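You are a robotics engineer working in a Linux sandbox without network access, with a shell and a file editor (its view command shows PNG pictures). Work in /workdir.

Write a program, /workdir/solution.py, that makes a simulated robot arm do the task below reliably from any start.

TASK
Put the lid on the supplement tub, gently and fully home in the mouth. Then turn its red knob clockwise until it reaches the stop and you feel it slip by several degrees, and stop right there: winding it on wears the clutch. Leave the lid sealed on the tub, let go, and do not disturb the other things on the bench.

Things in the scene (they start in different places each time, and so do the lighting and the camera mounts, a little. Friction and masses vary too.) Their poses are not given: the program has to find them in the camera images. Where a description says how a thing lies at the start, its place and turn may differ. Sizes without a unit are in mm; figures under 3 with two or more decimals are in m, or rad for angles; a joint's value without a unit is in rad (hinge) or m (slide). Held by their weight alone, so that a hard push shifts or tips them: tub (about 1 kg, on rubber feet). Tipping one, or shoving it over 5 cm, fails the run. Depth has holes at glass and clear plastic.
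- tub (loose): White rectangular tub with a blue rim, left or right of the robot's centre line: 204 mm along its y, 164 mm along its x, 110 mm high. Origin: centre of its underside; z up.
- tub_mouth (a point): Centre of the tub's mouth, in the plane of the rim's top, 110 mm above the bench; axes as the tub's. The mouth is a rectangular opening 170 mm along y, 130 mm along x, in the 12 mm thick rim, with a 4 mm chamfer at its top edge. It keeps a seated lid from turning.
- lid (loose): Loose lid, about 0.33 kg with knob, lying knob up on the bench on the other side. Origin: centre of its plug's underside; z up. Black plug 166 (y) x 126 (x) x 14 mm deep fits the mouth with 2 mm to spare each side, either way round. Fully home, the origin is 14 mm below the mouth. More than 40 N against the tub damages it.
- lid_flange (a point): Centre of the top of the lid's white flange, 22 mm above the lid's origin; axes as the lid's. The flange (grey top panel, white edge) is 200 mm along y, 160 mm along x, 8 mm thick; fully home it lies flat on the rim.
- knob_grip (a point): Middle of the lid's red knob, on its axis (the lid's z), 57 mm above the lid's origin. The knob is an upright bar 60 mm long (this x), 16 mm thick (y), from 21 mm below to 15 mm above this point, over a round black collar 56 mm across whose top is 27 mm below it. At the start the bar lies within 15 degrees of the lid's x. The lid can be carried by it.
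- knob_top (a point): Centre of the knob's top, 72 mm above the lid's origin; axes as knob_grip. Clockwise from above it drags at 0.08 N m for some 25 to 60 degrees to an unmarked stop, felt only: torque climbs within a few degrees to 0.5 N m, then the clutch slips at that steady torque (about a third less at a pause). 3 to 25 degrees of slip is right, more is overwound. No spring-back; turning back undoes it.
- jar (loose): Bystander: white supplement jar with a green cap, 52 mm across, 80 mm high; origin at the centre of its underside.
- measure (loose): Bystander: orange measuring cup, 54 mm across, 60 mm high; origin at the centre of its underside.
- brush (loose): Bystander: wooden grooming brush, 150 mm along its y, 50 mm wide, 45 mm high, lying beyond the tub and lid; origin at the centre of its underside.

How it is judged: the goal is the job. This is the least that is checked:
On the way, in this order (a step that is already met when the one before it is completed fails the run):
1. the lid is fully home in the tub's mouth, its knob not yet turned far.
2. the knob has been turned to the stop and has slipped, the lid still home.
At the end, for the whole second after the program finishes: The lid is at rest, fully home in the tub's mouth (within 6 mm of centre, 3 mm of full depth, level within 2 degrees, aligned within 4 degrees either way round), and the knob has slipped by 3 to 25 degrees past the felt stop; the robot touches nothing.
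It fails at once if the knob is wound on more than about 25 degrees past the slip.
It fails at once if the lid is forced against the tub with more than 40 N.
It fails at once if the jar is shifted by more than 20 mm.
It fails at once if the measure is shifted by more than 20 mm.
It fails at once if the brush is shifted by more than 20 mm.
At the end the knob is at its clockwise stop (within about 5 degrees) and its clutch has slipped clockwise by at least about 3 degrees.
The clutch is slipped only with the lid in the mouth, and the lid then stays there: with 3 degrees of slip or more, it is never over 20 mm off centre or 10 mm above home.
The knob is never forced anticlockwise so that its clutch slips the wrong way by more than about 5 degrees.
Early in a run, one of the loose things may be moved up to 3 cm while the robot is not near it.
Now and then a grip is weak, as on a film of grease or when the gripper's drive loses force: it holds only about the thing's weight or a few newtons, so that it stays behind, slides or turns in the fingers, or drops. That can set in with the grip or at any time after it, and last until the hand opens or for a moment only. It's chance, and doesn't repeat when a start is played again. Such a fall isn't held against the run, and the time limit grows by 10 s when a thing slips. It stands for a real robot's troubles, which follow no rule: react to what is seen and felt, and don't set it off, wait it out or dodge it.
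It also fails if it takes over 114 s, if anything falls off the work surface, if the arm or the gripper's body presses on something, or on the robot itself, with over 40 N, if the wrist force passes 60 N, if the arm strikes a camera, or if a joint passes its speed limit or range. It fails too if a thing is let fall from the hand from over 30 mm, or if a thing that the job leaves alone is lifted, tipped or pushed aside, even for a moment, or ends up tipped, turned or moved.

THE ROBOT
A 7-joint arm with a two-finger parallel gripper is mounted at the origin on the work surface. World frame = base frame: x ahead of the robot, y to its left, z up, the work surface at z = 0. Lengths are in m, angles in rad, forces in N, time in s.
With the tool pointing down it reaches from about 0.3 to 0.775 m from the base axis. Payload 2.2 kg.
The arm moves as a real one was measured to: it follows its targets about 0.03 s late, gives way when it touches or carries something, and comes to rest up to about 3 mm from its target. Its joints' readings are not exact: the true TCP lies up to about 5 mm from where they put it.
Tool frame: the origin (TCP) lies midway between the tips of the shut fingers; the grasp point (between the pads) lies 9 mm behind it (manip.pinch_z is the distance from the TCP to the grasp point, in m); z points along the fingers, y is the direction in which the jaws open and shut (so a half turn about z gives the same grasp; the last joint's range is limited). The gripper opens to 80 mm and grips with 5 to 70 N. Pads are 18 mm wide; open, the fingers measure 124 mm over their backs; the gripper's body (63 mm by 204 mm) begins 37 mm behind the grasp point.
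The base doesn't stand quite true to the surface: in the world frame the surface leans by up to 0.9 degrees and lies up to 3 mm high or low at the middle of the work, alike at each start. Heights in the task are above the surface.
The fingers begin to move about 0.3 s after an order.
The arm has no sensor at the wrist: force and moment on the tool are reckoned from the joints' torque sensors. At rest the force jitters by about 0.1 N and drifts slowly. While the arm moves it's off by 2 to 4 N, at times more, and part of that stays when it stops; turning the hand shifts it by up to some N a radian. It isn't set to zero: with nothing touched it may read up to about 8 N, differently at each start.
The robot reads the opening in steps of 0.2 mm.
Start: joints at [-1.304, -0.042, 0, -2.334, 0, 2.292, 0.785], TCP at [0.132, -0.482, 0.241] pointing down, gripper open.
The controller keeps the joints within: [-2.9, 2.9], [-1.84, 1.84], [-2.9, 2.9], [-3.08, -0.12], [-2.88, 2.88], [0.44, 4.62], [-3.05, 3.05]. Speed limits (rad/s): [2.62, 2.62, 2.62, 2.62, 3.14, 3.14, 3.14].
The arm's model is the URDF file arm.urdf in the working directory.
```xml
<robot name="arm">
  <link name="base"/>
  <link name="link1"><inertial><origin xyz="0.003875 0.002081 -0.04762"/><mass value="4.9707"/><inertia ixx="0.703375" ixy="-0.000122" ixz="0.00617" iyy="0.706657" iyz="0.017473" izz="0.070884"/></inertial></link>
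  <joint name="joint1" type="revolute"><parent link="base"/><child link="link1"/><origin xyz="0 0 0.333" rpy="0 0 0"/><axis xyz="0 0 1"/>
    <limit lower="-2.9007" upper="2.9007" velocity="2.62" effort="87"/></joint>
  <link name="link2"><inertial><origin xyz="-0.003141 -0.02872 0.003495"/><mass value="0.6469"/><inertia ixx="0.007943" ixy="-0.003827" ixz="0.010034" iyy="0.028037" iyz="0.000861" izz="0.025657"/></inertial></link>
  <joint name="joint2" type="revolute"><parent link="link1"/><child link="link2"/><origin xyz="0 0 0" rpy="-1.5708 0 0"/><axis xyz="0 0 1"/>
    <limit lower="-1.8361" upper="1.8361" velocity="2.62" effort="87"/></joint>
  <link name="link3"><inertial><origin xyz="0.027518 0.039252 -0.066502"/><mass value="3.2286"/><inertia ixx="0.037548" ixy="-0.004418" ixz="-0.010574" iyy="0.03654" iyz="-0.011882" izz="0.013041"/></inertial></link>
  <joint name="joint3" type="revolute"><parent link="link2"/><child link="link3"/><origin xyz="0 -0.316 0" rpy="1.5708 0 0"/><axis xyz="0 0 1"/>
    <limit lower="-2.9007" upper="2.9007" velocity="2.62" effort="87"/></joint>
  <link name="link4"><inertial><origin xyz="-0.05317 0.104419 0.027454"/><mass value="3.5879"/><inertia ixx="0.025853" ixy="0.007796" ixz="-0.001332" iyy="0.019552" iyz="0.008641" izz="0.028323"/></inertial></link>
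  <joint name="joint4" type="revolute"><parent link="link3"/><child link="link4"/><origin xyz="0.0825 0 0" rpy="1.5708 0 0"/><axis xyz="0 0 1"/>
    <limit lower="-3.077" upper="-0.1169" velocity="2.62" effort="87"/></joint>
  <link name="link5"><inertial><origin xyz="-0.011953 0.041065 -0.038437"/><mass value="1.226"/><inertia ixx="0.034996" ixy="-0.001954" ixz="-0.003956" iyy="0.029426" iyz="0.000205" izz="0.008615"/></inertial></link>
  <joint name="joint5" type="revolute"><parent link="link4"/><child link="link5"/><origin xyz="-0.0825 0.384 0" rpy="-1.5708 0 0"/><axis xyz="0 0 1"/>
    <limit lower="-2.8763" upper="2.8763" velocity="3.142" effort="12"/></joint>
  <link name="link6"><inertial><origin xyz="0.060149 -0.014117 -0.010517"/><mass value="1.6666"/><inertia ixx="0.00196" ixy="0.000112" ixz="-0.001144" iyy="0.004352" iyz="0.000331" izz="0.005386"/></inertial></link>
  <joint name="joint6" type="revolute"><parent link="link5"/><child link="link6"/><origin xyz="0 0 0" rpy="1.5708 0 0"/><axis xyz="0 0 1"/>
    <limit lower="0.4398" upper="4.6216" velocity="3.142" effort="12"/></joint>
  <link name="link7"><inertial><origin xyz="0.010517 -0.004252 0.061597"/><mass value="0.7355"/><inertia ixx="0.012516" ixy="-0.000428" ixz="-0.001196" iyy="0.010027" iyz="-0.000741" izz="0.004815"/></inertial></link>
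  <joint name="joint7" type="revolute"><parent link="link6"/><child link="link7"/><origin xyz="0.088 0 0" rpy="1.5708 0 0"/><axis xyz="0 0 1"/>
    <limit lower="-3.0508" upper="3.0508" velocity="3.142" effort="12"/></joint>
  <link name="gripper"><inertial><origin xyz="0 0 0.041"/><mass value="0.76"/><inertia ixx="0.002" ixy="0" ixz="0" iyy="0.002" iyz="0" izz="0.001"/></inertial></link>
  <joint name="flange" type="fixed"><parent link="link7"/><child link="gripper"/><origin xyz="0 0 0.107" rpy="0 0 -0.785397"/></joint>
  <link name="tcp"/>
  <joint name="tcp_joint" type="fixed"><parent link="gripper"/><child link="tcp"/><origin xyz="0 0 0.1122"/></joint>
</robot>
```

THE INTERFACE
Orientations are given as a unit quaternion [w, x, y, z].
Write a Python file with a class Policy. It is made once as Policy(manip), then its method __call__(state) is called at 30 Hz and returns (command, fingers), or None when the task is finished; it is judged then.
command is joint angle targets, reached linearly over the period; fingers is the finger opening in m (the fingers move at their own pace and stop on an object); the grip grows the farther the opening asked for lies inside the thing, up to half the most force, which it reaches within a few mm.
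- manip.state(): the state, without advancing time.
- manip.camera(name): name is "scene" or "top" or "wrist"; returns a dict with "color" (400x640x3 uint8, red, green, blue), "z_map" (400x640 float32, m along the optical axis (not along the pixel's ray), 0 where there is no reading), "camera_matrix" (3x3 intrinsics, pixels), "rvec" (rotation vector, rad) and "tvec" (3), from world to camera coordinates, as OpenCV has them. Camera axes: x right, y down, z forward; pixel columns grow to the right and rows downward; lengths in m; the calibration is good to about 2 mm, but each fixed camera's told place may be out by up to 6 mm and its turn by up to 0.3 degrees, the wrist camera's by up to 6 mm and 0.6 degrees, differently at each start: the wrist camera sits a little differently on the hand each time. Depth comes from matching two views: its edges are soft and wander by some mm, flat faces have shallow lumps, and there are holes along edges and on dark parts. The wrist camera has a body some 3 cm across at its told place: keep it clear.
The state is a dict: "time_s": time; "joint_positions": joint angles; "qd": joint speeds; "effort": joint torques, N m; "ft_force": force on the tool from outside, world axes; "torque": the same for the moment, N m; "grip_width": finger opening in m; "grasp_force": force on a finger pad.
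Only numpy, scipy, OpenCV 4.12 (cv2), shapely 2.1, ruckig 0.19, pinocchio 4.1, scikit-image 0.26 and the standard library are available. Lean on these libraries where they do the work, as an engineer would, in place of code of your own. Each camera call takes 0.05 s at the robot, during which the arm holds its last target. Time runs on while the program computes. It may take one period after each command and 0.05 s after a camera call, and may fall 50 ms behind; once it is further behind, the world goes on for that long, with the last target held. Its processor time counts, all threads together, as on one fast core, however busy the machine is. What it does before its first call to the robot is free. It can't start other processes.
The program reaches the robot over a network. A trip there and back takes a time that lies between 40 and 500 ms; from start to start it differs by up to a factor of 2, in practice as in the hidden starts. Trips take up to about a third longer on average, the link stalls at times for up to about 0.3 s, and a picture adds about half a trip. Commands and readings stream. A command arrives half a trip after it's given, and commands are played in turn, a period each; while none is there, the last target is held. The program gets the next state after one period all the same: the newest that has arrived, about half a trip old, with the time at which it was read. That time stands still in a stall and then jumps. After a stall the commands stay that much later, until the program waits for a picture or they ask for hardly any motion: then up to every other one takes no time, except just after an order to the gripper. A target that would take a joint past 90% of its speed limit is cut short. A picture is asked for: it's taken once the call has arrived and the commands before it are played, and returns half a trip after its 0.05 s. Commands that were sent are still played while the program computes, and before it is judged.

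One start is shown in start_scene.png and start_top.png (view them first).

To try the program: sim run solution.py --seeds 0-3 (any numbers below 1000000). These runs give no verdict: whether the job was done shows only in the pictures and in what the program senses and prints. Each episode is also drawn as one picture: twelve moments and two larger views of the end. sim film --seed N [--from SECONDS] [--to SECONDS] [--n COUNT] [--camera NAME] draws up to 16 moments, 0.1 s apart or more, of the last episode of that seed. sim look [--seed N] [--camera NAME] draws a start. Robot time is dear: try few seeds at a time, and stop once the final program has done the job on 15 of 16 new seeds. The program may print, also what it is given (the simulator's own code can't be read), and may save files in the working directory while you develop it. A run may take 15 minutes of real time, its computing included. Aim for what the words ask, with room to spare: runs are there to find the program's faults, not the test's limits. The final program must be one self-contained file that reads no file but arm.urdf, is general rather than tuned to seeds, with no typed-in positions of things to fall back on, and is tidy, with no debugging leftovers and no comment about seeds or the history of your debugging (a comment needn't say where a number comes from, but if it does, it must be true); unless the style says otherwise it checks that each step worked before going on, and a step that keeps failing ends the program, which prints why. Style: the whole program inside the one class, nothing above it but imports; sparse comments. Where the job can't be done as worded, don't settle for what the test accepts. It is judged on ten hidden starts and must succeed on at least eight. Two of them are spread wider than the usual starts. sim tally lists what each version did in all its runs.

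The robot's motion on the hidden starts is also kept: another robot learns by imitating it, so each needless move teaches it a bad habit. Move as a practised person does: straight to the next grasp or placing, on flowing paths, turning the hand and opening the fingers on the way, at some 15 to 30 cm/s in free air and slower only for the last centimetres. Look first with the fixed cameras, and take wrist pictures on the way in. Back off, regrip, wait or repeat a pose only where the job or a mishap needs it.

View /workdir/start_scene.png

View /workdir/start_top.png

```bash
cd /workdir; ls -la; sim --help; sim run --help; sim look --help; sim film --help; nproc; python -V
```

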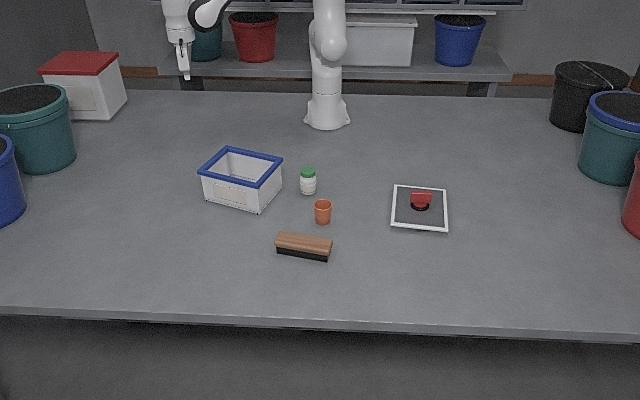

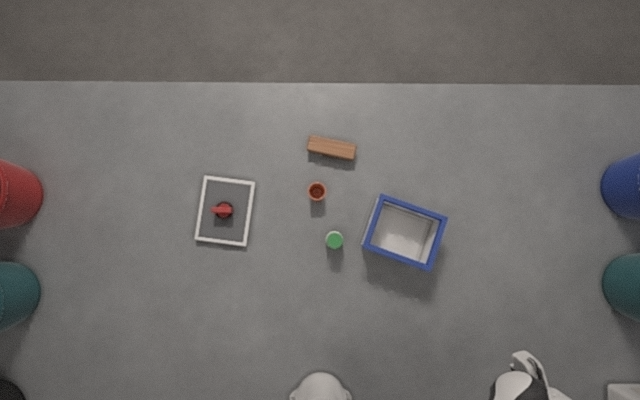

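```text
total 688
drwxr-xr-x  3 agent agent   4096 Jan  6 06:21 .
drwxr-xr-x 23 root  root    4096 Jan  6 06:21 ..
-rw-r--r--  1 agent agent   3568 Jan  1  1970 arm.urdf
drwxr-xr-x  2 agent agent   4096 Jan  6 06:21 pics
-rw-r--r--  1 agent agent 372228 Jan  1  1970 start_scene.png
-rw-r--r--  1 agent agent 314266 Jan  1  1970 start_top.png
usage: sim [-h] {run,look,film,tally} ...

positional arguments:
  {run,look,film,tally}

options:
  -h, --help            show this help message and exit
usage: sim run [-h] [--seeds SEEDS] [--film] program

positional arguments:
  program

options:
  -h, --help     show this help message and exit
  --seeds SEEDS
  --film
usage: sim look [-h] [--seed SEED] [--camera CAMERA]

options:
  -h, --help       show this help message and exit
  --seed SEED
  --camera CAMERA
usage: sim film [-h] [--seed SEED] [--from START] [--to STOP] [--n N]
                [--camera CAMERA]

options:
  -h, --help       show this help message and exit
  --seed SEED
  --from START
  --to STOP
  --n N
  --camera CAMERA
4
Python 3.13.15
```

```bash
cd /workdir; mkdir -p dev data; cat > dev/grab.py <<'E'
import numpy as np, pickle, time, os
class Policy:
    def __init__(s, manip):
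        s.m=manip
        print([a for a in dir(manip) if not a.startswith('_')], manip.pinch_z)
    def __call__(s, st):
        print(st)
        d={n:s.m.camera(n) for n in ('top','scene','wrist')}
        d['st']=s.m.state(); print(d['st']['time_s'])
        k=len(os.listdir('/workdir/data'))
        pickle.dump(d,open(f'/workdir/data/g{k}_{os.getpid()}.pkl','wb'))
        for n in ('top','scene','wrist'): print(n,d[n]['camera_matrix'].tolist(),d[n]['rvec'],d[n]['tvec'])
        return None
E
sim run dev/grab.py --seeds 0-3; ls data pics; for s in 4 5 6 7; do sim look --seed $s --camera top; done; sim look --seed 0 --camera wrist
```

```text
seed 0: ran (2.57 s)
  peaks (forces smoothed over 0.04 s; joint_speed as a share of its limit): {'wrist_N': 0.1, 'joint_speed': 0.0}
  printed:
    ['Unreachable', 'camera', 'pinch_z', 'state'] 0.0088
    {'time_s': 0.0, 'joint_positions': array([-1.30411161e+00, -4.19388230e-02,  1.21717142e-04, -2.33598305e+00,
            3.68027318e-05,  2.29211905e+00,  7.85440431e-01]), 'qd': array([-7.98933208e-04, -4.56655888e-04, -6.46197533e-04, -8.13128846e-05,
            3.91601265e-04,  1.45275680e-03,  1.28646430e-04]), 'effort': array([ -1.09034299, -28.86942889,  -1.08307181,  23.40015365,
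             0.27926101,   3.20694611,   0.19134511]), 'ft_force': array([ 1.86156737,  1.73561169, -2.78962641]), 'torque': array([ 0.29833415, -0.18467539,  0.08330646]), 'grasp_force': 0.0, 'grip_width': 0.080442}
    1.1417
    top [[399.91222332856427, 0.0, 315.2630227717277], [0.0, 399.91222332856427, 195.7184633830119], [0.0, 0.0, 1.0]] [ 2.16890795 -2.18422034  0.10912554] [-0.00565819  0.62188069  1.17184976]
    scene [[468.0068383656766, 0.0, 318.59225279705316], [0.0, 468.0068383656766, 194.4724628820012], [0.0, 0.0, 1.0]] [ 1.61469052  1.71390192 -0.8658538 ] [ 0.02768964 -0.28778008  1.85935749]
    wrist [[289.395396432139, 0.0, 321.5782914353925], [0.0, 289.395396432139, 199.53038057823008], [0.0, 0.0, 1.0]] [-0.40287284  3.00797365  0.58701949] [-0.02117829  0.41385544  0.52824571]
seed 1: ran (3.13 s)
  peaks (forces smoothed over 0.04 s; joint_speed as a share of its limit): {'wrist_N': 0.1, 'joint_speed': 0.0}
  printed:
    ['Unreachable', 'camera', 'pinch_z', 'state'] 0.0088
    {'time_s': 0.0, 'joint_positions': array([-1.30409790e+00, -4.19262567e-02,  1.02594682e-04, -2.33599670e+00,
            4.06761745e-05,  2.29215531e+00,  7.85413328e-01]), 'qd': array([-0.00068196, -0.0001596 ,  0.0008799 ,  0.00061067,  0.00049201,
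            0.00084559,  0.00035781]), 'effort': array([  0.64874128, -27.66068227,   0.65269937,  21.10311515,
             0.50060563,   2.35695531,   0.09093369]), 'ft_force': array([-0.25052581, -2.96815881, -0.75478377]), 'torque': array([-0.00920503, -0.00246356, -0.01123422]), 'grasp_force': 0.0, 'grip_width': 0.080442}
    1.6417
    top [[399.91222332856427, 0.0, 315.2630227717277], [0.0, 399.91222332856427, 195.7184633830119], [0.0, 0.0, 1.0]] [ 2.1477503  -2.19118549  0.11461988] [0.01709087 0.61759888 1.18869761]
    scene [[468.0068383656766, 0.0, 318.59225279705316], [0.0, 468.0068383656766, 194.4724628820012], [0.0, 0.0, 1.0]] [ 1.62085121  1.67664758 -0.86450748] [ 0.00401584 -0.28692296  1.84387708]
    wrist [[289.395396432139, 0.0, 321.5782914353925], [0.0, 289.395396432139, 199.53038057823008], [0.0, 0.0, 1.0]] [-0.40287267  3.00797374  0.58701963] [-0.02118653  0.41385372  0.52824885]
seed 2: ran (3.24 s)
  peaks (forces smoothed over 0.04 s; joint_speed as a share of its limit): {'wrist_N': 0.1, 'joint_speed': 0.0}
  printed:
    ['Unreachable', 'camera', 'pinch_z', 'state'] 0.0088
    {'time_s': 0.0, 'joint_positions': array([-1.30407944e+00, -4.19257874e-02,  1.11413620e-04, -2.33598433e+00,
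            2.57579582e-05,  2.29216632e+00,  7.85422467e-01]), 'qd': array([ 0.00049959,  0.00015955,  0.00049562, -0.00066446,  0.00039326,
            0.00043745,  0.00011055]), 'effort': array([  0.20079783, -28.60466312,   0.18840287,  22.75957183,
             0.31280768,   2.81276062,   0.08644854]), 'ft_force': array([-0.15565559, -0.05108201, -2.74355276]), 'torque': array([ 3.60218028e-02, -2.09752942e-01, -1.69883077e-04]), 'grasp_force': 0.0, 'grip_width': 0.080442}
    1.7417
    top [[399.91222332856427, 0.0, 315.2630227717277], [0.0, 399.91222332856427, 195.7184633830119], [0.0, 0.0, 1.0]] [ 2.20242915 -2.16710204  0.13992892] [-0.01947164  0.62413518  1.19572462]
    scene [[468.0068383656766, 0.0, 318.59225279705316], [0.0, 468.0068383656766, 194.4724628820012], [0.0, 0.0, 1.0]] [ 1.62759048  1.70726247 -0.89439652] [ 0.04591869 -0.30073211  1.86790248]
    wrist [[289.395396432139, 0.0, 321.5782914353925], [0.0, 289.395396432139, 199.53038057823008], [0.0, 0.0, 1.0]] [-0.40287257  3.0079737   0.58701976] [-0.02119472  0.41385275  0.52825198]
seed 3: ran (3.12 s)
  peaks (forces smoothed over 0.04 s; joint_speed as a share of its limit): {'wrist_N': 0.1, 'joint_speed': 0.0}
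  printed:
    ['Unreachable', 'camera', 'pinch_z', 'state'] 0.0088
    {'time_s': 0.0, 'joint_positions': array([-1.30409274e+00, -4.19282546e-02,  9.77182573e-05, -2.33598589e+00,
            5.91309348e-05,  2.29214809e+00,  7.85426790e-01]), 'qd': array([ 8.20548612e-05,  3.17419189e-04, -1.41595182e-04, -4.78218678e-04,
            5.73330725e-06, -2.48264723e-04,  6.23994641e-06]), 'effort': array([ -0.61304473, -26.29144298,  -0.64127989,  20.91914122,
             0.41740728,   2.46112498,   0.16051676]), 'ft_force': array([1.2185758 , 0.86574639, 1.81436451]), 'torque': array([-0.02200827, -0.08404295,  0.04797008]), 'grasp_force': 0.0, 'grip_width': 0.080442}
    1.6333
    top [[399.91222332856427, 0.0, 315.2630227717277], [0.0, 399.91222332856427, 195.7184633830119], [0.0, 0.0, 1.0]] [ 2.20939899 -2.15871446  0.06896824] [0.00247656 0.60099831 1.21388201]
    scene [[468.0068383656766, 0.0, 318.59225279705316], [0.0, 468.0068383656766, 194.4724628820012], [0.0, 0.0, 1.0]] [ 1.62417934  1.70623742 -0.8792009 ] [ 0.04336946 -0.30280905  1.86700365]
    wrist [[289.395396432139, 0.0, 321.5782914353925], [0.0, 289.395396432139, 199.53038057823008], [0.0, 0.0, 1.0]] [-0.40287264  3.00797373  0.58701958] [-0.02118285  0.41385235  0.52824722]
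4 run
data:
g0_933.pkl
g1_932.pkl
g2_930.pkl
g3_931.pkl

pics:
picture: /workdir/pics/look_1.png
picture: /workdir/pics/look_2.png
picture: /workdir/pics/look_3.png
picture: /workdir/pics/look_4.png
picture: /workdir/pics/look_5.png
```

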